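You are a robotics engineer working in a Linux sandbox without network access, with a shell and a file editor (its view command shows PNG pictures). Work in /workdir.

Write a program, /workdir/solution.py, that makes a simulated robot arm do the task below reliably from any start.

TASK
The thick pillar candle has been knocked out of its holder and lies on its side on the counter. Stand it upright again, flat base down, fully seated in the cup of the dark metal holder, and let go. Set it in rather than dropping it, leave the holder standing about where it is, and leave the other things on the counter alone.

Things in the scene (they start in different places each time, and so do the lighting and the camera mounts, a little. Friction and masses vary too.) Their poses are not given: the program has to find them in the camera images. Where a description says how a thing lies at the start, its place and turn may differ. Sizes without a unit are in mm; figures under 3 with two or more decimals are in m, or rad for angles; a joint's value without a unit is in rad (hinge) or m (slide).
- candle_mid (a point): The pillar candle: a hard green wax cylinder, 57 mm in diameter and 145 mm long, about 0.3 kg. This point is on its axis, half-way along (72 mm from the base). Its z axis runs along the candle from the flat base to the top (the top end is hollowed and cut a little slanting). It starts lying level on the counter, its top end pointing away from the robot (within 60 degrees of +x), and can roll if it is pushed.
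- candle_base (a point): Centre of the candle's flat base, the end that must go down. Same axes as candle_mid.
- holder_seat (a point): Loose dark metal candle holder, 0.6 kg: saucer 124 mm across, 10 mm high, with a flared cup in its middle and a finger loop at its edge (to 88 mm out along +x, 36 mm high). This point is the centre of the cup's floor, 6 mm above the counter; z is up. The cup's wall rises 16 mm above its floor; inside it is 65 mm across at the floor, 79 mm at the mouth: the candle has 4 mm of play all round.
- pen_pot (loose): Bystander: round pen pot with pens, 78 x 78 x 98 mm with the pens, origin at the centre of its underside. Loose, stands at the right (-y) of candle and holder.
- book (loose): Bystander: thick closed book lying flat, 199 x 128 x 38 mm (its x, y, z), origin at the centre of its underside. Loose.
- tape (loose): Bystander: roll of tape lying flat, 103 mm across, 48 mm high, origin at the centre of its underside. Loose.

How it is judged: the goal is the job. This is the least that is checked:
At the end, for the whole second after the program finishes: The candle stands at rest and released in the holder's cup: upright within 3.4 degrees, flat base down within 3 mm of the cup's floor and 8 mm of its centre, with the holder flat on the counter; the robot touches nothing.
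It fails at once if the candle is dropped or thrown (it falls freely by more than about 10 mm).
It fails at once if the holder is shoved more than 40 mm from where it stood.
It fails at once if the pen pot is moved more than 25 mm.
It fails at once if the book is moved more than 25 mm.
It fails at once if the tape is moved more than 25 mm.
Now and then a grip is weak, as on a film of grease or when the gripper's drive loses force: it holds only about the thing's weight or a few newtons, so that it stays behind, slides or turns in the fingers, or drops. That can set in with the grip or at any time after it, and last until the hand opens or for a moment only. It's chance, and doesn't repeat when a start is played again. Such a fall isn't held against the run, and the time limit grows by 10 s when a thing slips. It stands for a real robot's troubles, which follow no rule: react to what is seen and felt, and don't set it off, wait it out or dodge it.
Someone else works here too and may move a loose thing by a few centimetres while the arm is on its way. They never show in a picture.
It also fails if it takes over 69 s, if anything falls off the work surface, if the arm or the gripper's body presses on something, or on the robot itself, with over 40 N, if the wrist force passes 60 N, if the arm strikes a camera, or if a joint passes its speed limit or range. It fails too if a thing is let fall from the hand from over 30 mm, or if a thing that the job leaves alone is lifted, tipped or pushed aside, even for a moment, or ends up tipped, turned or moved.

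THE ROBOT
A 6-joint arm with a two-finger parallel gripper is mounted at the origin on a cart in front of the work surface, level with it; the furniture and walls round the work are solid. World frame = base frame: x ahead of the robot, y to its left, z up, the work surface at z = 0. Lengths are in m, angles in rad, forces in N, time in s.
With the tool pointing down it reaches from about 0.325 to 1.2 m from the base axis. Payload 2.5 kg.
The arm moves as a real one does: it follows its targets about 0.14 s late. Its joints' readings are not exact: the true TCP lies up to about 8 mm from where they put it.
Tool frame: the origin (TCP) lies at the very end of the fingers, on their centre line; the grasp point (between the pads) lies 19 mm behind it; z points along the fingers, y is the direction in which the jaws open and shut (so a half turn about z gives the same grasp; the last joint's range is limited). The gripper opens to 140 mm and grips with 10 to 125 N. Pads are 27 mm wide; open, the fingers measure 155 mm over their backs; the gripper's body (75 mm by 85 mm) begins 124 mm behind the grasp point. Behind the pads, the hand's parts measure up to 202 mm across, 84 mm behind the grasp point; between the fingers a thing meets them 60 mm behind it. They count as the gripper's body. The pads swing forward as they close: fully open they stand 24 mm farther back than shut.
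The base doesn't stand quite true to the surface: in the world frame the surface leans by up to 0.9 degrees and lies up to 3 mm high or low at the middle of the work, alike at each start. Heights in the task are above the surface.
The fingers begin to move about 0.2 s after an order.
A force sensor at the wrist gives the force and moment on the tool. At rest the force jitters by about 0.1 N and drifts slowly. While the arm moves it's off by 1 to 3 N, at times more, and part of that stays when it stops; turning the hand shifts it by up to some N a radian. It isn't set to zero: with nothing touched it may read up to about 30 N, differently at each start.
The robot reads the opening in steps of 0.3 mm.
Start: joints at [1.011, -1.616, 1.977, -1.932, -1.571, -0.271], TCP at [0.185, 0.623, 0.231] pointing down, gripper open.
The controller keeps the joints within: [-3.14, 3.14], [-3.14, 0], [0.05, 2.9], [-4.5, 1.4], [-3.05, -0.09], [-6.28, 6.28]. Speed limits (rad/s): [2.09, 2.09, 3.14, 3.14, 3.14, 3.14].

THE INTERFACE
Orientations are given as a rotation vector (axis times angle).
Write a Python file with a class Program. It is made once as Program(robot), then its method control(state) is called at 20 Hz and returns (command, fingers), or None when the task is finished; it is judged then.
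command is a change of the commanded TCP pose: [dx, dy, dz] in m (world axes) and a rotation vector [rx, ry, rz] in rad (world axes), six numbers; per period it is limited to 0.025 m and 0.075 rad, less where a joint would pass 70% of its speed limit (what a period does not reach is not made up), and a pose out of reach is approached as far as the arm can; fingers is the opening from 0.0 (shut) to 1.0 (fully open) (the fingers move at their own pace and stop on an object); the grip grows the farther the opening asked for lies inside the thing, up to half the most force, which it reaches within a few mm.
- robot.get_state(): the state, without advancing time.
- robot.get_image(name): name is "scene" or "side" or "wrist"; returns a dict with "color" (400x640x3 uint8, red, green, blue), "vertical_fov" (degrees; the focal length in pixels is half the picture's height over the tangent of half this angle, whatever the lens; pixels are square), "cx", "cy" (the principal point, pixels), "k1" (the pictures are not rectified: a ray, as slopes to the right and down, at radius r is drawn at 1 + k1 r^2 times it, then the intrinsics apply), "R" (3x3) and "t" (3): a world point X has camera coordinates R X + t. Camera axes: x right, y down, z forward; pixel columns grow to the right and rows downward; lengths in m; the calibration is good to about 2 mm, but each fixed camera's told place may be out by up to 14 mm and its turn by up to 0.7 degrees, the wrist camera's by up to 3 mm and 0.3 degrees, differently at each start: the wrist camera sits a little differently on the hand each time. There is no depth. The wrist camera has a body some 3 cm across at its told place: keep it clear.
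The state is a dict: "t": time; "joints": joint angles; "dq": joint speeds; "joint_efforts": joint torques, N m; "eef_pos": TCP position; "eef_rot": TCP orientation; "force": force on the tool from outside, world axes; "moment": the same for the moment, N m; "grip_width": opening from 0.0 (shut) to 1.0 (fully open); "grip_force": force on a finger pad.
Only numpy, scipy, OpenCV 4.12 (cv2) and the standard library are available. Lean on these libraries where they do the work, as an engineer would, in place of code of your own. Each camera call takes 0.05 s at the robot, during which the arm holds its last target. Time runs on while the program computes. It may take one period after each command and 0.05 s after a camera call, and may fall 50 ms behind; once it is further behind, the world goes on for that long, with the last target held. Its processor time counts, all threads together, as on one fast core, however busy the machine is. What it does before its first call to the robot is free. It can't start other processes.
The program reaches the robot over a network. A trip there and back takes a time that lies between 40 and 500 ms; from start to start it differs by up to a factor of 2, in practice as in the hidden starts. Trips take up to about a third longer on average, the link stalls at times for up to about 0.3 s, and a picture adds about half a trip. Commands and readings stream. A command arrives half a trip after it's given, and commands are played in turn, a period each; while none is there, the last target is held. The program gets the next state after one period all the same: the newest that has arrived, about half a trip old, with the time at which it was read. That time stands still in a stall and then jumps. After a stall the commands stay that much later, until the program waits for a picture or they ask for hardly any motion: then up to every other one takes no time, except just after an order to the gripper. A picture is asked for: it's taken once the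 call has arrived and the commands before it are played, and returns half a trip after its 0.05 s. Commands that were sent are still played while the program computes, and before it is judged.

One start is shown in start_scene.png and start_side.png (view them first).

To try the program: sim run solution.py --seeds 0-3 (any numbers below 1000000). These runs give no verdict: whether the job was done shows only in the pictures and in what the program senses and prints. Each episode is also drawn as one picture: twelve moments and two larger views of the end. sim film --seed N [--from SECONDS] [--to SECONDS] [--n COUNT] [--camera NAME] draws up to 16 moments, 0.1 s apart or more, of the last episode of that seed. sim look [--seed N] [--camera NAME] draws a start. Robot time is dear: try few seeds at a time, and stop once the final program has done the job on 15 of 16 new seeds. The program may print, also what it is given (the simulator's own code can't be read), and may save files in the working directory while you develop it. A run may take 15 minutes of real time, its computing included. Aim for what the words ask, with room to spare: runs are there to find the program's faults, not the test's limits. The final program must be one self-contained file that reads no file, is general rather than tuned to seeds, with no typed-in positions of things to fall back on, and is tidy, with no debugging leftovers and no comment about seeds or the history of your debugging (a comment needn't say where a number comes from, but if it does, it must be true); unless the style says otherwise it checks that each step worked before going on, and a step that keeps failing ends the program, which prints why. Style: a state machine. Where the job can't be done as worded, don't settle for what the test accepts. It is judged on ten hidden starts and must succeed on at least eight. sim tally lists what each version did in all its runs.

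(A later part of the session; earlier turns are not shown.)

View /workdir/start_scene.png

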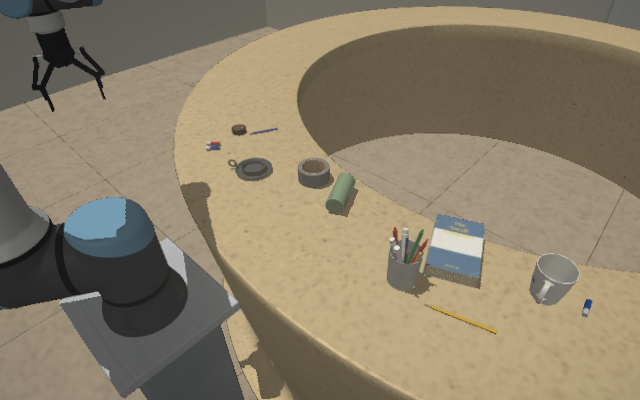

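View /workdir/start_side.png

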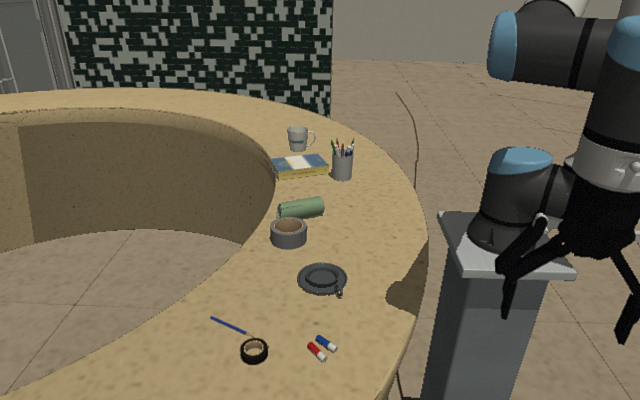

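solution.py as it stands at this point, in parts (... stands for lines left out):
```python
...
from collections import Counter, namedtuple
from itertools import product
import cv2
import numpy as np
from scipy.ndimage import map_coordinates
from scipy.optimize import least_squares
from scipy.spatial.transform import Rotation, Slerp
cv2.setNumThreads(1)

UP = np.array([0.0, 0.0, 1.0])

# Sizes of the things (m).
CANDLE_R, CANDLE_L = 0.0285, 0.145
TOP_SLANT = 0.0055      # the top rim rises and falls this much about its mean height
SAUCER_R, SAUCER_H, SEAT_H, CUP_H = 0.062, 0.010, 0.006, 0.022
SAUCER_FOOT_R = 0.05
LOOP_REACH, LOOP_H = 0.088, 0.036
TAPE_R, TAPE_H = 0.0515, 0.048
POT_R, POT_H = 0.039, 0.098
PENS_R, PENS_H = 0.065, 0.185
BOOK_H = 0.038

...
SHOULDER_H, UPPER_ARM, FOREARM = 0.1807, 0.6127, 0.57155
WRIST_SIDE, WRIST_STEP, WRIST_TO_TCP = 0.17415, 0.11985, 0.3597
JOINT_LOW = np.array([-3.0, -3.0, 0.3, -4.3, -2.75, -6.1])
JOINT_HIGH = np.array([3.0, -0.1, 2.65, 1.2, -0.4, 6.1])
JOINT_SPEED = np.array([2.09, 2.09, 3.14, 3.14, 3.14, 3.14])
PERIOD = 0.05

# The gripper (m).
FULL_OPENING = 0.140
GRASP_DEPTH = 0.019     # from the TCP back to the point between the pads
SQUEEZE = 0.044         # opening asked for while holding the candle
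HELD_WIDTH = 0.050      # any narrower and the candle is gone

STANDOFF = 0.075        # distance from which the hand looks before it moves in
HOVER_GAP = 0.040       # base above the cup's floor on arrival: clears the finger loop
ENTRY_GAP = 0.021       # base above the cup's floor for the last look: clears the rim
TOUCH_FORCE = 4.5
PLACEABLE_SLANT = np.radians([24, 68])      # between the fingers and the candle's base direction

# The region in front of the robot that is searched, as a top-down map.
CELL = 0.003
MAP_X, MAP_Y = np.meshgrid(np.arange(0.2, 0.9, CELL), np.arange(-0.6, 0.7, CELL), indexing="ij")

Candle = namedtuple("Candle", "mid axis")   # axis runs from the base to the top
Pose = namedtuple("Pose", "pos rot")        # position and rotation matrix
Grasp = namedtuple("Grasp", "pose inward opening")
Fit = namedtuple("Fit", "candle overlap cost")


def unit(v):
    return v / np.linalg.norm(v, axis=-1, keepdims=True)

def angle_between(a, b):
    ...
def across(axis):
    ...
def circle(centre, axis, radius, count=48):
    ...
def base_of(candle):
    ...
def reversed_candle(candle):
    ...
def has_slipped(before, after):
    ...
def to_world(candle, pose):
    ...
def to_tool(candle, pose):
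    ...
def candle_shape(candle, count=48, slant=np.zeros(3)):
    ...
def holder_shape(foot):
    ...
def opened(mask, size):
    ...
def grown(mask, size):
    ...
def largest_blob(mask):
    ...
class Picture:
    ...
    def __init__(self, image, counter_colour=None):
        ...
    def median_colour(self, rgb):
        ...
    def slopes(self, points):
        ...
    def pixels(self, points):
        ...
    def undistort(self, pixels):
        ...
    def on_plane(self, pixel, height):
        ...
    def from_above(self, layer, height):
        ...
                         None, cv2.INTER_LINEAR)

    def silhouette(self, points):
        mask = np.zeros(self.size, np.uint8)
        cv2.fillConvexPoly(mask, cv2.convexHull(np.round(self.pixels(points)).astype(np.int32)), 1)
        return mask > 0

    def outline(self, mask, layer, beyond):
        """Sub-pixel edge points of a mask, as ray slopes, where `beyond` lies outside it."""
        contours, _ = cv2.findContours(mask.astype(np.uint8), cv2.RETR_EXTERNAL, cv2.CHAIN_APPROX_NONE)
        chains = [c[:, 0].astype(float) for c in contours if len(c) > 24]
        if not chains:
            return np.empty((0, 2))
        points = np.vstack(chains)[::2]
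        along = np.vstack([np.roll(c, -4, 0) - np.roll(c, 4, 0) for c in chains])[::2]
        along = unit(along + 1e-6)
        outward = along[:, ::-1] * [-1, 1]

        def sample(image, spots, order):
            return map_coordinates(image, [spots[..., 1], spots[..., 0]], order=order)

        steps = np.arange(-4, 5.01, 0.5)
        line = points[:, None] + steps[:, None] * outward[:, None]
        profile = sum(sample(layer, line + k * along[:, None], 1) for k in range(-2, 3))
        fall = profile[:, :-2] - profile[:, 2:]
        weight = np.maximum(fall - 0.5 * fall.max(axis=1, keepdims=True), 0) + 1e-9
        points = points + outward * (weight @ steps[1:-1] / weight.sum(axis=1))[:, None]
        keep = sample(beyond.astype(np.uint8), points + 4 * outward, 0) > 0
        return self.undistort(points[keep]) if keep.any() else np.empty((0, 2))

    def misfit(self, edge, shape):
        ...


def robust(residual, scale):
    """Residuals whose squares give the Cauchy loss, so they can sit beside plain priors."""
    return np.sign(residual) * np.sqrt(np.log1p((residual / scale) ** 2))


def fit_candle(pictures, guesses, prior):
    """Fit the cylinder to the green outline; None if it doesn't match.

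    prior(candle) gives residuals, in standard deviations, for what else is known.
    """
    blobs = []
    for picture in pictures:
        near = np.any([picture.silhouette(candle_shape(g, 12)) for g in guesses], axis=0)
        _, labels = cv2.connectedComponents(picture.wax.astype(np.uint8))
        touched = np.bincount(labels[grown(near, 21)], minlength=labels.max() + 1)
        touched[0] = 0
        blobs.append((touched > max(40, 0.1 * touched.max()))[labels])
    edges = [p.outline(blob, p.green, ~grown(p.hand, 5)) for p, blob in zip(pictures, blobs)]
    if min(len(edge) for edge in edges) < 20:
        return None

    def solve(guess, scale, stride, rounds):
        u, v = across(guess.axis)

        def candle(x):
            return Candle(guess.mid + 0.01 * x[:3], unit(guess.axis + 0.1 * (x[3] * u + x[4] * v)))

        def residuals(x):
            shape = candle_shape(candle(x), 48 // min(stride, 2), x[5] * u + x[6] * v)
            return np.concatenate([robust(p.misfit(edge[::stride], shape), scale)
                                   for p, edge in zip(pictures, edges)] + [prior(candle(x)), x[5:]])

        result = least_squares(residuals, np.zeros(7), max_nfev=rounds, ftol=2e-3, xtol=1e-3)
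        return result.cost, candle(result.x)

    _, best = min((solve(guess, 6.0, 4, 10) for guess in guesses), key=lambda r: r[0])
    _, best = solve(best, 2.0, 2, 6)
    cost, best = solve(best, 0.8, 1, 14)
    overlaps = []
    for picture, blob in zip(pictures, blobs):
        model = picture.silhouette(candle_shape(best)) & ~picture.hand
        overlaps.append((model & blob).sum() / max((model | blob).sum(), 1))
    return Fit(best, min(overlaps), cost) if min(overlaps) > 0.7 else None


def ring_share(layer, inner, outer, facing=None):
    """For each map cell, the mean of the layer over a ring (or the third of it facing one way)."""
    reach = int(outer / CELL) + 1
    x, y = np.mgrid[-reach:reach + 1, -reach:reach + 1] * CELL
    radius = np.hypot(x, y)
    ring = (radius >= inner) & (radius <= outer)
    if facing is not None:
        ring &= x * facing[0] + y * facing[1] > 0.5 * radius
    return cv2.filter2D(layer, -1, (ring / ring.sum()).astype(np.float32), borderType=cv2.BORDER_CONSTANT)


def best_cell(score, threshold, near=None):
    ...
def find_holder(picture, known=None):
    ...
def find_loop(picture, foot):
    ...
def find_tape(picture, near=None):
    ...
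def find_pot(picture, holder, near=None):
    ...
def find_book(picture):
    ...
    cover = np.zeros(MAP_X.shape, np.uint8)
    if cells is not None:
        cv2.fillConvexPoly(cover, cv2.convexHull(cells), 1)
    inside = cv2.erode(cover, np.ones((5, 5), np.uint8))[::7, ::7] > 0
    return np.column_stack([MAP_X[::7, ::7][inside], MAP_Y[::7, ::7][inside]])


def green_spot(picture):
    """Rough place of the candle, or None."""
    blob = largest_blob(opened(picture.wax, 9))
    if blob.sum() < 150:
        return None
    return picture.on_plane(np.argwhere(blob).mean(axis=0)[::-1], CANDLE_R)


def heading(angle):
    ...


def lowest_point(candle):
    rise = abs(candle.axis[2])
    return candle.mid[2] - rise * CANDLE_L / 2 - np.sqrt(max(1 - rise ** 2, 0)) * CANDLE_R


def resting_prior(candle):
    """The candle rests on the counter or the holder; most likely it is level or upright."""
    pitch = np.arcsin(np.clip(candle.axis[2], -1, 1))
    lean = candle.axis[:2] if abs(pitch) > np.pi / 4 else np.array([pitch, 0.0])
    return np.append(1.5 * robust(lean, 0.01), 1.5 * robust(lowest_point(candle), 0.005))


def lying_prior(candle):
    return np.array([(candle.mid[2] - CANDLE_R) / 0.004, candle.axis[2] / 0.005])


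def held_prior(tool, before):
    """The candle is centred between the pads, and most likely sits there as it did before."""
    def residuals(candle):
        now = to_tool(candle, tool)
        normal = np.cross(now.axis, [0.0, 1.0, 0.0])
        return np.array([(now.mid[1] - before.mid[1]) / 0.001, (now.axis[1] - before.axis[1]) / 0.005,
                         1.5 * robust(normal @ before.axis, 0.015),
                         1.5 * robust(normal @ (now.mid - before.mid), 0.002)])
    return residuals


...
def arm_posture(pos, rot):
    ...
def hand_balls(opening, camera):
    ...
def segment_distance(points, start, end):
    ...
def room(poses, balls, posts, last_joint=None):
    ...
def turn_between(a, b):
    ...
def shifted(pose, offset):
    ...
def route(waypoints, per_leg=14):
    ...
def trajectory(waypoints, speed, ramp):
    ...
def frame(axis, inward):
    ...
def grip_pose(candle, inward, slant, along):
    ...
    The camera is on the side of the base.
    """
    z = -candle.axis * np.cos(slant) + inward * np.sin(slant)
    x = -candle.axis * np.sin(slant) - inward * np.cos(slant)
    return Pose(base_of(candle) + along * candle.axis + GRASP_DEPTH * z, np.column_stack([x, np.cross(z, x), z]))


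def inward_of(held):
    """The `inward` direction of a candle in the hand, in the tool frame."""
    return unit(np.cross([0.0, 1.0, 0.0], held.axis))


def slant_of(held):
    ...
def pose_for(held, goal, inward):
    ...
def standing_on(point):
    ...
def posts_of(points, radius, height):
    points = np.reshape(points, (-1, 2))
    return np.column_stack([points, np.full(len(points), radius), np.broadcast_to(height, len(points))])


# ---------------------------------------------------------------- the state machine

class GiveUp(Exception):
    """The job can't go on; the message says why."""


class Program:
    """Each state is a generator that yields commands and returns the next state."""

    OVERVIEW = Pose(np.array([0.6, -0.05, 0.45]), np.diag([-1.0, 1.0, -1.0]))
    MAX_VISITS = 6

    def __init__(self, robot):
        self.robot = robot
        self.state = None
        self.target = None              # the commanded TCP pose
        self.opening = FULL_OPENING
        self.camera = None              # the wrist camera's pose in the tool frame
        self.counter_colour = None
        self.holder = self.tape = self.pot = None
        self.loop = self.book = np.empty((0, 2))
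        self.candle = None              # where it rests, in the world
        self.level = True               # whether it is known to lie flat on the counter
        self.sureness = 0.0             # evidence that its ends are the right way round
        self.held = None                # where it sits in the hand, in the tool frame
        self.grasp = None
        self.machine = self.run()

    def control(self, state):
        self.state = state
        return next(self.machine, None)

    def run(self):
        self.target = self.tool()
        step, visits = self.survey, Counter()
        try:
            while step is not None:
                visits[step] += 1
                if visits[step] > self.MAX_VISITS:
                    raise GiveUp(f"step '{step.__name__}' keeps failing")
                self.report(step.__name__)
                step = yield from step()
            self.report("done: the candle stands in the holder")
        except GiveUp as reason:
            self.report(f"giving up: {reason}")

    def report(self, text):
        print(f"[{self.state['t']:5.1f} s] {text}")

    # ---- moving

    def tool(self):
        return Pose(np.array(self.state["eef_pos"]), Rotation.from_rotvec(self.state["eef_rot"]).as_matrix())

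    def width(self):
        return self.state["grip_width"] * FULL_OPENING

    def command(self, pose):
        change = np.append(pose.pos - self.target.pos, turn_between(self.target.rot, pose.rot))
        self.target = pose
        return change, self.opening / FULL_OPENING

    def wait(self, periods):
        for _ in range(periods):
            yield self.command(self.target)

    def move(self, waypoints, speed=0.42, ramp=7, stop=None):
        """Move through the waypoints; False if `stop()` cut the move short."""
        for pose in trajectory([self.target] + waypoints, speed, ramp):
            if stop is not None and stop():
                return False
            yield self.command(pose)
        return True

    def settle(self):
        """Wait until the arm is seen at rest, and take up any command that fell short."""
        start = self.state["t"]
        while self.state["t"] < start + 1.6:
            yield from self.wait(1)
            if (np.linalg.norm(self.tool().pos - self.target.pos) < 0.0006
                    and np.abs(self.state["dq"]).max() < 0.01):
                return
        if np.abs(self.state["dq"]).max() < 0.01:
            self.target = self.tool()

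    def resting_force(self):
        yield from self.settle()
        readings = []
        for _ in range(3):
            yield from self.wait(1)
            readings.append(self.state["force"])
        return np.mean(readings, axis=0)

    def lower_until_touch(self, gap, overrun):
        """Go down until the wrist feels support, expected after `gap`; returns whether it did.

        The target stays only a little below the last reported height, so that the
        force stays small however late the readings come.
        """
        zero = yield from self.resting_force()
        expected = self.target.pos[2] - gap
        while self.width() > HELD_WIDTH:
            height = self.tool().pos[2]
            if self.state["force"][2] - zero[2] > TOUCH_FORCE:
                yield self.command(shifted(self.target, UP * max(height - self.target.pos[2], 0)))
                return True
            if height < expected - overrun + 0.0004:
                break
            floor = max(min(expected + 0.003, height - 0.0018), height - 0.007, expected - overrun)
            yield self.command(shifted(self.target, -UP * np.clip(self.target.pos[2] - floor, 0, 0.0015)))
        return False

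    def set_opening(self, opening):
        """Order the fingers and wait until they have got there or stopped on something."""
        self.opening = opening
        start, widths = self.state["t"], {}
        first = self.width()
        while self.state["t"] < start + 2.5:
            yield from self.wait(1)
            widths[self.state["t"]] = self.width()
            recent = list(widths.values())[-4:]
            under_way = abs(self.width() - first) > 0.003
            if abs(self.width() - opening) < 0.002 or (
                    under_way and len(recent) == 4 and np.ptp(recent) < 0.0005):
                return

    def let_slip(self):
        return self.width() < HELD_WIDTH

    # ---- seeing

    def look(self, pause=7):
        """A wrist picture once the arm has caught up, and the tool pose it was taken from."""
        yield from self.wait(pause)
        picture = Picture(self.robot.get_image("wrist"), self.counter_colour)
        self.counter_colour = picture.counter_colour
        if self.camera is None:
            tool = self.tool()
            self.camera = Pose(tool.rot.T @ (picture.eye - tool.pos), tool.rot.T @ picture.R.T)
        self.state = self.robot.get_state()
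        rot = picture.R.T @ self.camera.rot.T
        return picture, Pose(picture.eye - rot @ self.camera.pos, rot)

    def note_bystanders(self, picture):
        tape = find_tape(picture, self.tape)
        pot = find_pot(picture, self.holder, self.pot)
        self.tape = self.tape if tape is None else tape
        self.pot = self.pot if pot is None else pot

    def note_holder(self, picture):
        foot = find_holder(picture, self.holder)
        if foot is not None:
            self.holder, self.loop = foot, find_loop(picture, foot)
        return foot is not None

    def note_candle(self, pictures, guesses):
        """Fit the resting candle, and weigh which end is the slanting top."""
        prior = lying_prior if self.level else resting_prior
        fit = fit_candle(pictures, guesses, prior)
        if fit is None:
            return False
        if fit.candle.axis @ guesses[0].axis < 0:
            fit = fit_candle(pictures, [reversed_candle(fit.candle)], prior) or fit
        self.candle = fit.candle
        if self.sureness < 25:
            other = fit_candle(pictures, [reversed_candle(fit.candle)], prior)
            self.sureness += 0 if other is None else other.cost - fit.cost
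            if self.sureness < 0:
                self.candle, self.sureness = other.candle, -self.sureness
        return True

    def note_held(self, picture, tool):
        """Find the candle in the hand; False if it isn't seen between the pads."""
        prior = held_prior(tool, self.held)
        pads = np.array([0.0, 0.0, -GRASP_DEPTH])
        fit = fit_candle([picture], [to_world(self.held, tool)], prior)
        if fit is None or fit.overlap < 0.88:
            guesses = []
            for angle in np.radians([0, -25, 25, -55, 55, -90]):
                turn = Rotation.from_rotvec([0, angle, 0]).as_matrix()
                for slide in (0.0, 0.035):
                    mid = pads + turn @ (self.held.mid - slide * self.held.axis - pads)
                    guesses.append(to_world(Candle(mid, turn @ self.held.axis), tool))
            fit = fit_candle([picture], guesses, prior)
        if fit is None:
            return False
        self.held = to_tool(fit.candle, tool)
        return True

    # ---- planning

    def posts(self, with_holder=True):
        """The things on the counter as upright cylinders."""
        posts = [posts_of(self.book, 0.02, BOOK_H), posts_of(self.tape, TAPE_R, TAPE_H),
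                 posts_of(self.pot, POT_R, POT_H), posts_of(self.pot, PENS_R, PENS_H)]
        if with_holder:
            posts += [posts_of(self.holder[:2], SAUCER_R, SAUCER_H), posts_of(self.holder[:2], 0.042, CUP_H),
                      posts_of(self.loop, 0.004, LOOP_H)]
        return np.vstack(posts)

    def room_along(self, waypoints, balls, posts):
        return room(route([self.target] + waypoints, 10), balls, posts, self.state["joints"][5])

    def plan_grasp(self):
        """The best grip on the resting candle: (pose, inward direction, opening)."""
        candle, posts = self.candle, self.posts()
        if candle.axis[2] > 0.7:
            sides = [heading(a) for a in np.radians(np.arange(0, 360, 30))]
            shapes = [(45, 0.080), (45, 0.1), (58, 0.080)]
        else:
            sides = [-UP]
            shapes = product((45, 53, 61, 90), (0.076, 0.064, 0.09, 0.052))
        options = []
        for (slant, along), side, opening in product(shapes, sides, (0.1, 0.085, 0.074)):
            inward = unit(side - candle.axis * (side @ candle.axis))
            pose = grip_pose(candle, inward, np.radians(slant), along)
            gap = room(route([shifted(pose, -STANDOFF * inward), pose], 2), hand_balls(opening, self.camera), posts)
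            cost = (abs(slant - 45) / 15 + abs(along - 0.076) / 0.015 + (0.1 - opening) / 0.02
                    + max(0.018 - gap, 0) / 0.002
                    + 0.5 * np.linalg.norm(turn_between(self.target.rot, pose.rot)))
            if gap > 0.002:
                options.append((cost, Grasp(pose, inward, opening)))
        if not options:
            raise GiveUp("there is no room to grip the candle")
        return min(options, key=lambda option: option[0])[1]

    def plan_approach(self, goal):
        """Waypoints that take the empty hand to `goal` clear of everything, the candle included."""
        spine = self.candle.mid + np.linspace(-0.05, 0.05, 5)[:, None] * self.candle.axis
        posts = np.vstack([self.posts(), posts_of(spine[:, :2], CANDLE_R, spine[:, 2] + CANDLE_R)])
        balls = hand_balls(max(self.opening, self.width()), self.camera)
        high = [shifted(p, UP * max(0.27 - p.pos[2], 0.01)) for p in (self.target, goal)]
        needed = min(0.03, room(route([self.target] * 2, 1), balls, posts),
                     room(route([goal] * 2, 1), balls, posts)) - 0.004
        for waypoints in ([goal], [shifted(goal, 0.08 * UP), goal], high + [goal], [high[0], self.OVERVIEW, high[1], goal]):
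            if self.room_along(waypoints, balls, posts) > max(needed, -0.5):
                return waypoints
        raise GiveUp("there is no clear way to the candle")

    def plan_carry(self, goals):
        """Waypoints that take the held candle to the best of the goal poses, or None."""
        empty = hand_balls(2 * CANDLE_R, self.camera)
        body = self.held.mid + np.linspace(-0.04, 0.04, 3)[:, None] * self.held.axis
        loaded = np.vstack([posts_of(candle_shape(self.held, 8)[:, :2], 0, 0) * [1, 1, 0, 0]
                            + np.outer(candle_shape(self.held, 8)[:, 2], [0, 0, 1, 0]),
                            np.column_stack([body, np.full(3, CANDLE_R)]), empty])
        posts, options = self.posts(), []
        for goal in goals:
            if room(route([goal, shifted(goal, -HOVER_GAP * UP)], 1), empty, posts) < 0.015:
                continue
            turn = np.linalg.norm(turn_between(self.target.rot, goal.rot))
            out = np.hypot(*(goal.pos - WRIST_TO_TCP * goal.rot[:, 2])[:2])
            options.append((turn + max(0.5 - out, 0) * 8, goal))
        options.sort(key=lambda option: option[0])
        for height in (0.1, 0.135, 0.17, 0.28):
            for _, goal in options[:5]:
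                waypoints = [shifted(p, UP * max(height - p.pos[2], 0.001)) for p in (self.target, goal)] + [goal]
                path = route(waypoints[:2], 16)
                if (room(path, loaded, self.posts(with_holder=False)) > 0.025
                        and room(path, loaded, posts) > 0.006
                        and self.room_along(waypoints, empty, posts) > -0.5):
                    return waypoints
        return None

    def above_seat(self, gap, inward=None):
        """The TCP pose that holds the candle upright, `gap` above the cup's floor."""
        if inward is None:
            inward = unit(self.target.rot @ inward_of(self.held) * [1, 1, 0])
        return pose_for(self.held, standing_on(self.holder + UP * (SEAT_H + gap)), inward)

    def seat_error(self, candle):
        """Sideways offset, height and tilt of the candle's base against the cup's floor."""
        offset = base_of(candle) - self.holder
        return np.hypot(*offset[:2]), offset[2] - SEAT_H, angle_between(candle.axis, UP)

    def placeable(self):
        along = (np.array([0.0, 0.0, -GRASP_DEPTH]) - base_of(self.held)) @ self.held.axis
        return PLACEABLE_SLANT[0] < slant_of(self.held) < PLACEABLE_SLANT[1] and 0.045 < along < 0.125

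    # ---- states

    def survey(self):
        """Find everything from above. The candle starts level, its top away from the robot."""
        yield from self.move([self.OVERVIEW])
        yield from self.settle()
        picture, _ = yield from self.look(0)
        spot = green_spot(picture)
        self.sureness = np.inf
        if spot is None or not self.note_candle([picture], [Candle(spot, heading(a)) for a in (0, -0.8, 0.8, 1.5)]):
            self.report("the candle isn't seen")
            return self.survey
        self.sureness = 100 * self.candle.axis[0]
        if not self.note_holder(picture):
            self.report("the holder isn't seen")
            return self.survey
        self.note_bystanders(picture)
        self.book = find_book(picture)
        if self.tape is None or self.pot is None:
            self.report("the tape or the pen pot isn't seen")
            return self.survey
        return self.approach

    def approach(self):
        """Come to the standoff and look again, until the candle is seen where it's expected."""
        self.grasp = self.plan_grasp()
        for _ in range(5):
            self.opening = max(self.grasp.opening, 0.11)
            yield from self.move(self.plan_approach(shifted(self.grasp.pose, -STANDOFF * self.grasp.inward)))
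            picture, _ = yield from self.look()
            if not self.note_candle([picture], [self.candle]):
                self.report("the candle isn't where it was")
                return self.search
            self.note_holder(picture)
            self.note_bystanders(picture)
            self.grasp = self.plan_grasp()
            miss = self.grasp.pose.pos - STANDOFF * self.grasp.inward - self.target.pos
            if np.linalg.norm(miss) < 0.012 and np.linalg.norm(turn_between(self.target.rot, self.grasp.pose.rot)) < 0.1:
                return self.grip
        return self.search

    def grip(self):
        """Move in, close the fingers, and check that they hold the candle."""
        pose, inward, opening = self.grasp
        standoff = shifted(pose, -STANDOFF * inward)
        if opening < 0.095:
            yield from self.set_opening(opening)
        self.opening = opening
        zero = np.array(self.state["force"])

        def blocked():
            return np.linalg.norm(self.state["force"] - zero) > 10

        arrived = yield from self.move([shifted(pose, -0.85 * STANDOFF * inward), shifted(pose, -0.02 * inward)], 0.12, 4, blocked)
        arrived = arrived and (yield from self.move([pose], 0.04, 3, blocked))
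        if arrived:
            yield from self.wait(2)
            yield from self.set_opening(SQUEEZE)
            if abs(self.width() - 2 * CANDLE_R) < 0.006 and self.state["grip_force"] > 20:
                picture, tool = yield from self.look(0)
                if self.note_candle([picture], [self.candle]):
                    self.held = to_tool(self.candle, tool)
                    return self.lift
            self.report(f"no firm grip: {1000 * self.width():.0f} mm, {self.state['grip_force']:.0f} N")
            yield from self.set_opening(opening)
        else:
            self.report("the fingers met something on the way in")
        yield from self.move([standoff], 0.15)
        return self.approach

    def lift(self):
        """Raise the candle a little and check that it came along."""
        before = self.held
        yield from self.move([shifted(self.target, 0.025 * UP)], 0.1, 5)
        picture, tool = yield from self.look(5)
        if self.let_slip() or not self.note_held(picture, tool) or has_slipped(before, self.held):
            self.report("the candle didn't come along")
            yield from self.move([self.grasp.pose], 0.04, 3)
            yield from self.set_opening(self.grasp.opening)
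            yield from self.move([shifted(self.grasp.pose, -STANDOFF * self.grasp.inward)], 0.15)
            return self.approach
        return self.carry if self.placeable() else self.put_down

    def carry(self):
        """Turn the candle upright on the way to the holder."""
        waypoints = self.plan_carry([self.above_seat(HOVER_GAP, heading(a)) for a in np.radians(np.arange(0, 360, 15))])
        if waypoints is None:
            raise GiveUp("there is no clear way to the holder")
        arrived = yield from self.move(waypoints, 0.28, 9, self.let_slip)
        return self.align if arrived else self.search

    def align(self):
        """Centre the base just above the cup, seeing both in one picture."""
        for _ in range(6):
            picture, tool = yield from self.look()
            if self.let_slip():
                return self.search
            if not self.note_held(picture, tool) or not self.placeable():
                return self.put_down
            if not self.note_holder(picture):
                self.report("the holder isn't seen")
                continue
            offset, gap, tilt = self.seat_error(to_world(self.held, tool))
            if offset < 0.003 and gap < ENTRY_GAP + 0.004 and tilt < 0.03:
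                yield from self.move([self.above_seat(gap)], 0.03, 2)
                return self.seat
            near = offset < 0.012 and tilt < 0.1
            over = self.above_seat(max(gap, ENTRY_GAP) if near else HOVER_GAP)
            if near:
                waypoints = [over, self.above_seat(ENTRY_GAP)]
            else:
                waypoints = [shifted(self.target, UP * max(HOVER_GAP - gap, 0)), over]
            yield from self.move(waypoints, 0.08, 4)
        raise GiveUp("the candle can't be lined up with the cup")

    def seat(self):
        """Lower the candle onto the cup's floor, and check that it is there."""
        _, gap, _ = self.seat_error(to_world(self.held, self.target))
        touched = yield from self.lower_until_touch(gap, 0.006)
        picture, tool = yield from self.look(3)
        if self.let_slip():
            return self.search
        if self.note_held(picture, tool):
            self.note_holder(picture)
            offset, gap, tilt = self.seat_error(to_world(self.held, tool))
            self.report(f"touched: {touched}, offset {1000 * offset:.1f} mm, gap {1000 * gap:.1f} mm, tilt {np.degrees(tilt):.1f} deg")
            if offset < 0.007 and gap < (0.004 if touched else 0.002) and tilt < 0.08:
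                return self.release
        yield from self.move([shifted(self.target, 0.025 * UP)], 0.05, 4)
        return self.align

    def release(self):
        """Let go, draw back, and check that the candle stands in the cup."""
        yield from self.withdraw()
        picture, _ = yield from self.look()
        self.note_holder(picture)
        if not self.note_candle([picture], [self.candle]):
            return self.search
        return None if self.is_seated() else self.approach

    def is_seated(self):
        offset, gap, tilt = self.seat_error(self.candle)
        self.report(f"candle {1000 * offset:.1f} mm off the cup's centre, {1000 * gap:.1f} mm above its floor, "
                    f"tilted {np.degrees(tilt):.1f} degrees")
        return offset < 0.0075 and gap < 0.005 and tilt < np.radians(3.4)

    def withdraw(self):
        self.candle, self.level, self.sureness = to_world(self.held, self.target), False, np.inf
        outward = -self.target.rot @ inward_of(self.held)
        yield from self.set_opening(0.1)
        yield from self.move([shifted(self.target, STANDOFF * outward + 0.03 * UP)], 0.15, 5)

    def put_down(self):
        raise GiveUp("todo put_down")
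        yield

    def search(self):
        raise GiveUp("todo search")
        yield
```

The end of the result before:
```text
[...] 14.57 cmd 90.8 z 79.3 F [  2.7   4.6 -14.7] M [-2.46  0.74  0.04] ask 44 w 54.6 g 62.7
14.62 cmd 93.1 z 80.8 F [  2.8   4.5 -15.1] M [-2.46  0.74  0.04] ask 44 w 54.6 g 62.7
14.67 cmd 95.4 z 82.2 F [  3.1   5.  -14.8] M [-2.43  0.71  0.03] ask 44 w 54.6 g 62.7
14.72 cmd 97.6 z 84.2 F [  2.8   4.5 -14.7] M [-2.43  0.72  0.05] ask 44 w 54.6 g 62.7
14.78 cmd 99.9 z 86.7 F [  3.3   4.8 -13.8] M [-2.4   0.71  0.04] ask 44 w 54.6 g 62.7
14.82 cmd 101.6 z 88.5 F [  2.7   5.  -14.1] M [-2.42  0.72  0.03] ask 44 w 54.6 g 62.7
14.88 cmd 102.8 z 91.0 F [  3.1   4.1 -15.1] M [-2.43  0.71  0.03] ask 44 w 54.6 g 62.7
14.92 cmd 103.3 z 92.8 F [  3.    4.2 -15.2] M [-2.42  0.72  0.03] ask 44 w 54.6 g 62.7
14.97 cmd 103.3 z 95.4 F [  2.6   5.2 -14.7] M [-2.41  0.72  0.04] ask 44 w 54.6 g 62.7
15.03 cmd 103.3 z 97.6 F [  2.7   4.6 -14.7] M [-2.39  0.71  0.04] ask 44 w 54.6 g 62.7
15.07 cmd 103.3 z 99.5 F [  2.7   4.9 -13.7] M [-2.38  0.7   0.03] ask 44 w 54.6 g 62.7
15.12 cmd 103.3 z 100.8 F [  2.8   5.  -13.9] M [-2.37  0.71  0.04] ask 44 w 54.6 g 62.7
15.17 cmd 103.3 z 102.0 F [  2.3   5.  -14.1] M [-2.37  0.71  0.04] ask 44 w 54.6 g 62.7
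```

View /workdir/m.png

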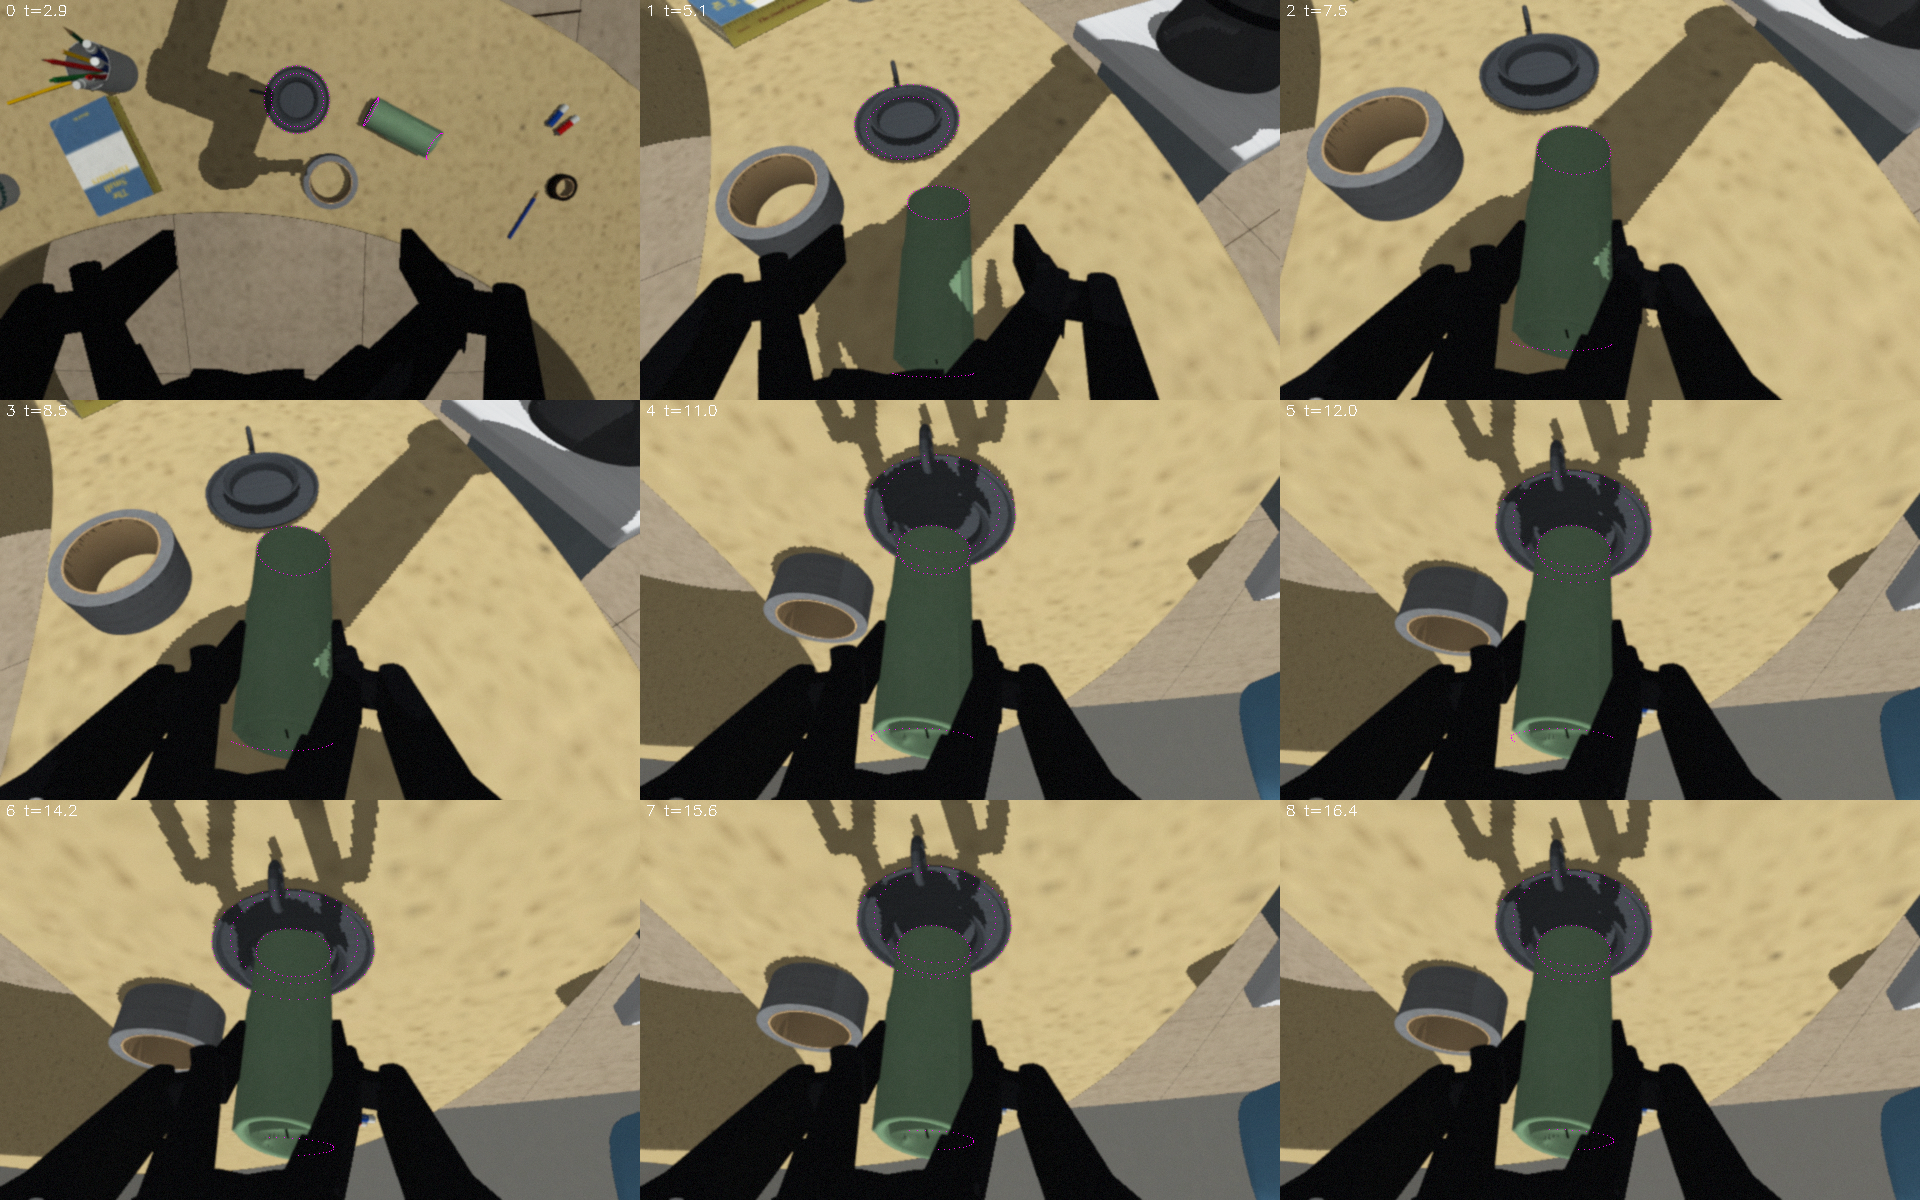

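```bash
cd /workdir; python3 - <<'E'
s=open('solution.py').read()
def rep(a,b,new):
    global s
    i=s.index(a); j=s.index(b,i) if b else len(s); s=s[:i]+new+s[j:]
def sub(a,b):
    global s
    assert a in s,a
    s=s.replace(a,b)
sub("CUP_H = 0.062, 0.010, 0.006, 0.022","CUP_H = 0.062, 0.010, 0.006, 0.022\nCUP_R = 0.042")
sub("STANDOFF = 0.075 ","STANDOFF = 0.085 ")
sub("np.radians([24, 68]) ","np.radians([-5, 68]) ")
sub("self.hand","self.hidden"); sub("p.hand","p.hidden"); sub("picture.hand","picture.hidden")
sub("        self.hidden = opened(light < 0.105, 5)\n","        self.hidden = opened(light < 0.105, 5)      # the black fingers, in the lower half\n")
sub('''    def outline(self''','''    def hide_cup_wall(self, foot):
        """Mark the near half of the cup's wall, which covers the base of a candle inside."""
        wall = np.vstack([circle(foot + UP * z, UP, CUP_R) for z in (SEAT_H, CUP_H)])
        self.hidden |= self.silhouette(wall[(wall - foot)[:, :2] @ (self.eye - foot)[:2] > 0])

    def outline(self''')
sub("        overlaps.append((model & blob).sum() / max((model | blob).sum(), 1))","        overlaps.append((model & blob).sum() / max((model | blob & ~picture.hidden).sum(), 1))")
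rep("def resting_prior","def held_prior",'''def resting_prior(floor):
    """The candle rests at about the given height; most likely it is level or upright."""
    def residuals(candle):
        pitch = np.arcsin(np.clip(candle.axis[2], -1, 1))
        lean = candle.axis[:2] if abs(pitch) > np.pi / 4 else np.array([pitch, 0.0])
        return np.append(1.5 * robust(lean, 0.015), 3 * robust(lowest_point(candle) - floor, 0.005))
    return residuals


def lying_prior(candle):
    return np.array([(candle.mid[2] - CANDLE_R) / 0.002, candle.axis[2] / 0.003])


''')
sub('''def green_spot(''','''def free_room(picture):
    """For each map cell, how far it is from the counter's edge or from anything but the candle."""
    bare = picture.from_above(picture.counter | grown(picture.wax, 7), 0.0) > 0.5
    bare = ~opened(~bare, 3)
    return CELL * cv2.distanceTransform(bare.astype(np.uint8), cv2.DIST_L2, 5)


def green_spot(''')
sub('''def inward_of(''','''def standoff_of(pose, candle, inward):
    """Where the hand looks from: out to the side, and up the candle so that both ends show."""
    return shifted(pose, 0.035 * candle.axis - STANDOFF * inward)


def inward_of(''')
sub('"pose inward opening"','"pose standoff opening"')
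sub('''            gap = room(route([shifted(pose, -STANDOFF * inward), pose], 2),''','''            standoff = standoff_of(pose, candle, inward)
            gap = room(route([standoff, pose], 2),''')
sub("Grasp(pose, inward, opening)","Grasp(pose, standoff, opening)")
sub("        self.grasp = None\n","        self.grasp = None\n        self.free_room = None\n")
sub("0.042, CUP_H","CUP_R, CUP_H")
sub("0.045 < along < 0.125","0.045 < along < 0.135")
rep("    def lower_until_touch","    def set_opening",'''    def lower_until_touch(self, gap, overrun):
        """Go down until the wrist feels support, expected after `gap`.

        Returns how much sooner than expected it came, or None if it didn't. The target
        stays only a little below the last reported height, so that the force stays
        small however late the readings come.
        """
        zero = yield from self.resting_force()
        expected = self.target.pos[2] - gap
        while not self.let_slip():
            height = self.tool().pos[2]
            if self.state["force"][2] - zero[2] > TOUCH_FORCE:
                yield self.command(shifted(self.target, UP * max(height - self.target.pos[2], 0)))
                return height - expected
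            if self.target.pos[2] < expected - overrun + 1e-6 and height < self.target.pos[2] + 0.0008:
                break
            lead = 0.002 if height > expected + 0.004 else 0.0012
            floor = max(height - lead, expected - overrun)
            yield self.command(shifted(self.target, -UP * np.clip(self.target.pos[2] - floor, 0, 0.0005)))
        return None

''')
sub('''        prior = lying_prior if self.level else resting_prior
''','''        if self.level:
            prior = lying_prior
        elif np.hypot(*(guesses[0].mid - self.holder)[:2]) < CUP_R:
            prior = resting_prior(self.holder[2] + SEAT_H)
            picture.hide_cup_wall(self.holder)
        else:
            prior = resting_prior(self.holder[2])
''')
i=s.index("    def note_candle");j=s.index("    def note_held")
s=s[:i]+s[i:j].replace("self, pictures,","self, picture,").replace("fit_candle(pictures","fit_candle(picture")+s[j:]
s=s.replace("fit_candle([picture]","fit_candle(picture").replace("note_candle([picture]","note_candle(picture")
rep("def fit_candle","def ring_share",'''def fit_candle(picture, guesses, prior):
    """Fit the cylinder to the green outline near the guesses; None if it doesn't match.

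    prior(candle) gives residuals for what else is known about it.
    """
    near = np.any([picture.silhouette(candle_shape(guess, 12)) for guess in guesses], axis=0)
    count, labels = cv2.connectedComponents(picture.wax.astype(np.uint8))
    touched = np.bincount(labels[grown(near, 21)], minlength=count)
    touched[0] = 0
    blob = (touched > max(40, 0.1 * touched.max()))[labels]
    edge = picture.outline(blob, picture.green, ~grown(picture.hidden, 5))
    if len(edge) < 20:
        return None

    def solve(guess, scale, stride, rounds):
        u, v = across(guess.axis)

        def candle(x):
            return Candle(guess.mid + 0.01 * x[:3], unit(guess.axis + 0.1 * (x[3] * u + x[4] * v)))

        def residuals(x):
            shape = candle_shape(candle(x), 48 // min(stride, 2), slant=x[5] * u + x[6] * v)
            return np.concatenate([robust(picture.misfit(edge[::stride], shape), scale), prior(candle(x)), x[5:]])

        result = least_squares(residuals, np.zeros(7), max_nfev=rounds, ftol=2e-3, xtol=1e-3)
        return result.cost, candle(result.x)

    _, best = min((solve(guess, 6.0, 4, 10) for guess in guesses), key=lambda r: r[0])
    _, best = solve(best, 2.0, 2, 6)
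    cost, best = solve(best, 0.8, 1, 14)
    model = picture.silhouette(candle_shape(best))
    overlap = np.sum(model & blob & ~picture.hidden) / max(np.sum((model | blob) & ~picture.hidden), 1)
    return Fit(best, overlap, cost) if overlap > 0.7 else None


''')
sub("        self.book = find_book(picture)\n","        self.book, self.free_room = find_book(picture), free_room(picture)\n")
rep("    def approach(self)",None,'''    def approach(self):
        """Come to the standoff and look again, until the candle is seen where it's expected."""
        self.grasp = self.plan_grasp()
        for _ in range(5):
            self.opening = 0.11
            yield from self.move(self.plan_approach(self.grasp.standoff))
            picture, _ = yield from self.look()
            self.note_holder(picture)
            if not self.note_candle(picture, [self.candle]):
                self.report("the candle isn't where it was")
                return self.search
            if self.is_seated():
                return None
            self.note_bystanders(picture)
            self.grasp = self.plan_grasp()
            if (np.linalg.norm(self.grasp.standoff.pos - self.target.pos) < 0.012
                    and np.linalg.norm(turn_between(self.target.rot, self.grasp.standoff.rot)) < 0.1):
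                return self.grip
        return self.search

    def grip(self):
        """Move in, close the fingers, and check that they hold the candle."""
        pose, standoff, opening = self.grasp
        if opening < 0.095:
            yield from self.set_opening(opening)
        self.opening = opening
        zero = np.array(self.state["force"])

        def blocked():
            return np.linalg.norm(self.state["force"] - zero) > 10

        back = standoff.pos - pose.pos
        arrived = ((yield from self.move([shifted(pose, 0.85 * back), shifted(pose, 0.12 * back)], 0.11, 4, blocked))
                   and (yield from self.move([pose], 0.025, 2, blocked)))
        if arrived:
            yield from self.wait(2)
            yield from self.set_opening(SQUEEZE)
            if abs(self.width() - 2 * CANDLE_R) < 0.006 and self.state["grip_force"] > 20:
                picture, tool = yield from self.look(0)
                if self.note_candle(picture, [self.candle]):
                    self.held = to_tool(self.candle, tool)
                    return self.lift
            self.report(f"no firm grip: {1000 * self.width():.0f} mm, {self.state['grip_force']:.0f} N")
            yield from self.set_opening(opening)
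        else:
            self.report("the fingers met something on the way in")
        yield from self.move([standoff], 0.15, 3)
        return self.approach

    def lift(self):
        """Raise the candle a little and check that it came along."""
        before = self.held
        yield from self.move([shifted(self.target, 0.02 * UP)], 0.08, 5)
        picture, tool = yield from self.look(5)
        if not self.let_slip() and self.note_held(picture, tool) and not has_slipped(before, self.held):
            self.level = False
            return self.carry if self.placeable() else self.put_down
        self.report("the candle slipped as it was lifted")
        if not self.let_slip():
            now = to_world(self.held, self.target)
            rest = Candle(now.mid, self.candle.axis)
            rest = Candle(rest.mid + UP * max(lowest_point(self.candle) + 0.004 - lowest_point(rest), 0), rest.axis)
            yield from self.move([pose_for(self.held, rest, self.target.rot @ inward_of(before))], 0.04, 4)
            yield from self.lower_until_touch(lowest_point(rest) - lowest_point(self.candle), 0.003)
        yield from self.set_opening(self.grasp.opening)
        yield from self.move([self.grasp.standoff], 0.15, 4)
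        return self.approach

    def carry(self):
        """Turn the candle upright on the way to the holder."""
        waypoints = self.plan_carry([self.above_seat(HOVER_GAP, heading(a)) for a in np.radians(np.arange(0, 360, 15))])
        if waypoints is None:
            raise GiveUp("there is no clear way to the holder")
        zero = np.array(self.state["force"])

        def trouble():
            return self.let_slip() or np.linalg.norm(self.state["force"] - zero) > 14

        if (yield from self.move(waypoints, 0.25, 9, trouble)):
            return self.align
        self.report("the candle was lost, or met something, on the way")
        if self.let_slip():
            return self.search
        yield from self.move([shifted(self.target, 0.03 * UP)], 0.15, 3)
        picture, tool = yield from self.look()
        if self.let_slip():
            return self.search
        return self.carry if self.note_held(picture, tool) and self.placeable() else self.put_down

    def align(self):
        """Centre the base just above the cup, seeing both in one picture."""
        for _ in range(6):
            picture, tool = yield from self.look()
            before = self.held
            if self.let_slip():
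                return self.search
            if not self.note_held(picture, tool):
                self.report("the candle isn't seen in the hand")
                return self.put_down
            if not self.note_holder(picture):
                self.report("the holder isn't seen")
                yield from self.move([shifted(self.target, 0.02 * UP)], 0.08, 4)
                continue
            offset, gap, tilt = self.seat_error(to_world(self.held, tool))
            if has_slipped(before, self.held):
                self.report("the candle has slipped in the fingers")
            if gap < 0.011 and offset < 0.007 and tilt < 0.09:
                return self.seat
            if not self.placeable():
                return self.put_down
            if gap < ENTRY_GAP + 0.004 and offset < 0.003 and tilt < 0.03:
                yield from self.move([self.above_seat(gap)], 0.03, 2)
                return self.seat
            if offset < 0.012 and tilt < 0.1:
                waypoints = [self.above_seat(max(gap, ENTRY_GAP)), self.above_seat(ENTRY_GAP)]
            else:
                waypoints = [shifted(self.target, UP * max(HOVER_GAP - gap, 0)), self.above_seat(HOVER_GAP)]
            if self.room_along(waypoints, hand_balls(2 * CANDLE_R, self.camera), self.posts()) < 0.005:
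                return self.carry
            yield from self.move(waypoints, 0.08, 4)
        raise GiveUp("the candle can't be lined up with the cup")

    def seat(self):
        """Lower the candle until the cup's floor bears it."""
        _, gap, _ = self.seat_error(to_world(self.held, self.target))
        early = yield from self.lower_until_touch(gap, 0.007)
        if self.let_slip():
            return self.search
        if early is None:
            self.report("no support felt: the candle slides in the fingers")
            picture, tool = yield from self.look(2)
            if self.note_held(picture, tool) and self.seat_error(to_world(self.held, tool))[1] < 0.008:
                return self.release
            return self.align
        self.report(f"support felt {1000 * early:.1f} mm above the height expected")
        if early < 0.005:
            return self.release
        yield from self.move([shifted(self.target, UP * (ENTRY_GAP + 0.002))], 0.05, 4)
        return self.align

    def release(self):
        """Let go, draw back, and check that the candle stands in the cup."""
        yield from self.withdraw()
        picture, _ = yield from self.look()
        self.note_holder(picture)
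        if not self.note_candle(picture, [self.candle]):
            return self.search
        return None if self.is_seated() else self.approach

    def put_down(self):
        """Set the candle on a bare part of the counter, to take a better grip on it."""
        mid = to_world(self.held, self.target).mid
        spot = best_cell(np.minimum(self.free_room, 0.12) - 0.08 * np.hypot(MAP_X - mid[0], MAP_Y - mid[1]), 0.0)
        if spot is None:
            raise GiveUp("there is no room to put the candle down")
        point = np.append(spot, self.holder[2] + 0.02)
        if slant_of(self.held) < np.radians(40):
            goals = [pose_for(self.held, standing_on(point), heading(a)) for a in np.radians(np.arange(0, 360, 30))]
        else:
            goals = [pose_for(self.held, Candle(point + CANDLE_R * UP, heading(a)), -UP)
                     for a in np.radians(np.arange(-60, 61, 30))]
        waypoints = self.plan_carry(goals, 0.02)
        if waypoints is None:
            raise GiveUp("there is no clear way to put the candle down")
        if (yield from self.move(waypoints, 0.2, 8, self.let_slip)):
            yield from self.lower_until_touch(0.02, 0.012)
        if self.let_slip():
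            return self.search
        yield from self.withdraw()
        return self.approach

    def search(self):
        """Find the candle anew after it got away: it may lie either way round, lean or stand."""
        self.opening, self.level = 0.11, False
        yield from self.wait(4)
        yield from self.move([shifted(self.target, UP * max(0.25 - self.target.pos[2], 0.01)), self.OVERVIEW])
        picture, _ = yield from self.look()
        self.note_holder(picture)
        self.note_bystanders(picture)
        spot = green_spot(picture)
        if spot is None:
            self.report("the candle isn't seen")
            return self.search
        upright = standing_on(picture.on_plane(picture.pixels(spot), CANDLE_L / 2) * [1, 1, 0])
        self.sureness = 0.0
        if not self.note_candle(picture, [upright] + [Candle(spot, heading(a)) for a in (0, -0.8, 0.8, 1.5)]):
            self.report("the candle can't be made out")
            return self.search
        return self.approach
''')
sub("def plan_carry(self, goals):","def plan_carry(self, goals, descent=HOVER_GAP):")
sub("shifted(goal, -HOVER_GAP * UP)","shifted(goal, -descent * UP)")
sub('''    # ---- states
''','''    def is_seated(self):
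        offset, gap, tilt = self.seat_error(self.candle)
        if offset < CUP_R:
            self.report(f"the base is {1000 * offset:.1f} mm off the cup's centre and {1000 * gap:.1f} mm above "
                        f"its floor, tilted {np.degrees(tilt):.1f} degrees")
        return offset < 0.0075 and gap < 0.005 and tilt < np.radians(3.4)

    # ---- states
''')
sub('''    def let_slip(self):''','''    def withdraw(self):
        """Open the hand and draw it back from the candle, which now rests on something."""
        self.candle, self.sureness = to_world(self.held, self.target), np.inf
        standoff = standoff_of(self.target, self.candle, self.target.rot @ inward_of(self.held))
        yield from self.wait(3)
        yield from self.set_opening(0.09)
        yield from self.move([standoff], 0.15, 5)
        self.opening = 0.11

    def let_slip(self):''')
sub('''        if self.sureness < 25:''','''        if abs(self.candle.axis[2]) > 0.7:
            self.candle = self.candle if self.candle.axis[2] > 0 else reversed_candle(self.candle)
        elif self.sureness < 25:''')
open('solution.py','w').write(s)
E
python3 mkdev.py 1; sim run dev.py --seeds 18,35,9
```

```text
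seed 18: ran (4.55 s, 0.18 s of it while the program computed)
  peaks (forces smoothed over 0.04 s; joint_speed as a share of its limit): {'wrist_N': 1.94, 'joint_speed': 0.54}
  printed:
    data/run_1799218132253.pkl
    [  0.0 s] survey
       candle True ([438.8, -300.8, 26.3], [0.618, -0.786, 0.0], inf)
       holder [429.3 223.9  -0.7]
    [  3.0 s] approach
    [  3.0 s] giving up: there is no room to grip the candle
seed 35: ran (22.72 s, 0.64 s of it while the program computed)
  peaks (forces smoothed over 0.04 s; joint_speed as a share of its limit): {'wrist_N': 13.69, 'joint_speed': 0.54}; upsets: ['candle was moved 22 mm at 4.3 s']
  printed:
    data/run_1799218132256.pkl
    [  0.0 s] survey
       candle True ([568.9, -207.6, 27.6], [0.317, 0.948, 0.0], inf)
       holder [570.2  83.5  -8. ]
    [  3.1 s] approach
       candle True ([590.0, -197.5, 31.0], [0.315, 0.949, 0.003], 31.7)
       candle True ([590.2, -197.5, 31.1], [0.314, 0.949, 0.003], 31.7)
    [  6.6 s] grip
       candle True ([590.4, -201.2, 27.0], [0.324, 0.946, 0.002], 31.7)
    [  9.3 s] lift
       held True [57.1 -0.5 37.9] 51.4 -0.005 world base [ 566.5 -270.    39.5]
    [ 10.4 s] carry
    [ 12.5 s] align
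       held True [57.6 -0.5 37. ] 51.8 -0.004 world base [569.6  82.6  37.9]
       holder [569.6  88.7   2.4]
       held True [57.7 -0.6 36.3] 52.0 -0.003 world base [569.2  88.2  29.6]
       holder [569.6  88.8   2.5]
    [ 14.5 s] seat
    [ 19.0 s] support felt 0.2 mm above the height expected
    [ 19.0 s] release
       holder [569.1  89.4   2. ]
       candle True ([569.4, 85.5, 79.8], [0.014, -0.006, 1.0], inf)
    [ 21.2 s] the base is 3.5 mm off the cup's centre and -0.7 mm above its floor, tilted 0.9 degrees
    [ 21.2 s] done: the candle stands in the holder
seed 9: stopped at 69.00 s: out of time (69.0 s, 4.02 s of it while the program computed)
  peaks (forces smoothed over 0.04 s; joint_speed as a share of its limit): {'wrist_N': 36.52, 'joint_speed': 0.54}; upsets: ['candle was moved 22 mm at 4.4 s']
  printed:
    data/run_1799218132256.pkl
    [  0.0 s] survey
       candle True ([628.6, -42.7, 25.9], [0.766, 0.643, -0.0], inf)
       holder [503.  132.7  -3.7]
    [  3.1 s] approach
       holder [504.3 133.8   2.1]
       candle True ([611.7, -49.0, 33.5], [0.753, 0.658, 0.003], 76.6)
       holder [504.1 134.    1.8]
       candle True ([609.6, -50.6, 29.9], [0.749, 0.663, 0.003], 76.6)
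    [  6.3 s] grip
       candle True ([610.0, -49.9, 30.8], [0.755, 0.656, 0.002], 76.6)
    [  9.1 s] lift
       held True [53.2  0.9 35.8] 43.6 -0.005 world base [554.3 -98.1  48.2]
    [ 10.1 s] carry
    [ 12.1 s] align
       held True [49.5  1.7 80. ] 29.7 -0.007 world base [503.1 167.1  18. ]
       holder [505.7 131.9   3.1]
    [ 12.8 s] the candle has slipped in the fingers
       held True [49.3  1.9 81.7] 29.6 -0.009 world base [505.1 133.1  47.5]
       holder [505.7 131.8   2.7]
       held True [49.2  2.2 81.7] 29.6 -0.012 world base [505.  131.9  29.5]
       holder [506.1 132.1   2.5]
    [ 16.2 s] seat
    [ 21.9 s] no support felt: the candle slides in the fingers
       held True [49.7  2.1 81. ] 29.7 -0.01 world base [505.7 131.4   1.6]
    [ 22.3 s] release
       holder [505.  132.9   1.2]
       candle False False
    [ 24.6 s] search
       holder [503.2 132.6  -3.1]
       candle True ([489.0, 239.0, 24.9], [-0.094, 0.996, -0.001], 3.3)
    [ 27.4 s] approach
       holder [507.9 131.9   1.1]
       candle True ([493.0, 242.4, 43.9], [-0.104, 0.987, -0.126], 13.1)
    [ 30.0 s] the base is 39.6 mm off the cup's centre and 45.9 mm above its floor, tilted 97.2 degrees
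       holder [507.8 131.8   1.4]
       candle True ([493.3, 241.3, 43.8], [-0.106, 0.991, -0.082], 31.9)
    [ 31.2 s] the base is 38.3 mm off the cup's centre and 42.4 mm above its floor, tilted 94.7 degrees
    [ 31.2 s] grip
       candle True ([493.4, 241.4, 41.8], [-0.091, 0.982, -0.164], 31.9)
    [ 33.9 s] lift
       held True [67.9  1.4 14. ] 66.0 -0.016 world base [499.2 170.3  73.4]
    [ 34.9 s] carry
    [ 37.0 s] align
       held True [67.1  1.3 17.9] 63.5 -0.015 world base [507.7 135.6  46.2]
       holder [505.1 131.9   2.9]
       held True [67.4  1.4 16.6] 64.1 -0.016 world base [504.8 130.7  30.1]
       holder [505.4 132.6   2.7]
    [ 39.3 s] seat
    [ 43.9 s] support felt 0.1 mm above the height expected
    [ 43.9 s] release
       holder [506.  135.2   2.5]
       candle True ([504.7, 129.2, 79.0], [-0.001, -0.12, 0.993], inf)
    [ 46.1 s] the base is 2.9 mm off the cup's centre and -1.5 mm above its floor, tilted 6.9 degrees
    [ 46.1 s] approach
       holder [505.2 134.1   2.1]
       candle True ([505.2, 130.4, 81.1], [-0.006, -0.152, 0.988], inf)
    [ 47.4 s] the base is 7.3 mm off the cup's centre and 1.4 mm above its floor, tilted 8.7 degrees
    [ 47.4 s] grip
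       candle True ([505.0, 133.3, 57.1], [-0.0, -0.067, 0.998], inf)
    [ 50.0 s] lift
       held True [63.9  0.5 30.6] 53.2 -0.005 world base [504.9 131.5  27.4]
    [ 51.1 s] the candle slipped as it was lifted
    [ 57.0 s] approach
       holder [505.2 133.3   2.7]
       candle True ([504.9, 131.3, 81.5], [0.0, -0.119, 0.993], inf)
    [ 58.0 s] the base is 6.6 mm off the cup's centre and 0.8 mm above its floor, tilted 6.8 degrees
       holder [505.  133.5   2.3]
       candle True ([504.9, 131.8, 81.0], [-0.003, -0.126, 0.992], inf)
    [ 59.3 s] the base is 7.5 mm off the cup's centre and 0.8 mm above its floor, tilted 7.2 degrees
    [ 59.3 s] grip
       candle True ([504.8, 133.0, 58.8], [0.004, -0.009, 1.0], inf)
    [ 62.0 s] lift
       held True [62.1  0.4 31.9] 51.8 -0.003 world base [504.5 133.1  27.9]
    [ 63.1 s] the candle slipped as it was lifted
seed 9 drawn, picture: /workdir/pics/film_9_9.png
seed 18 drawn, picture: /workdir/pics/film_9_18.png
seed 35 drawn, picture: /workdir/pics/film_9_35.png
3 run
```

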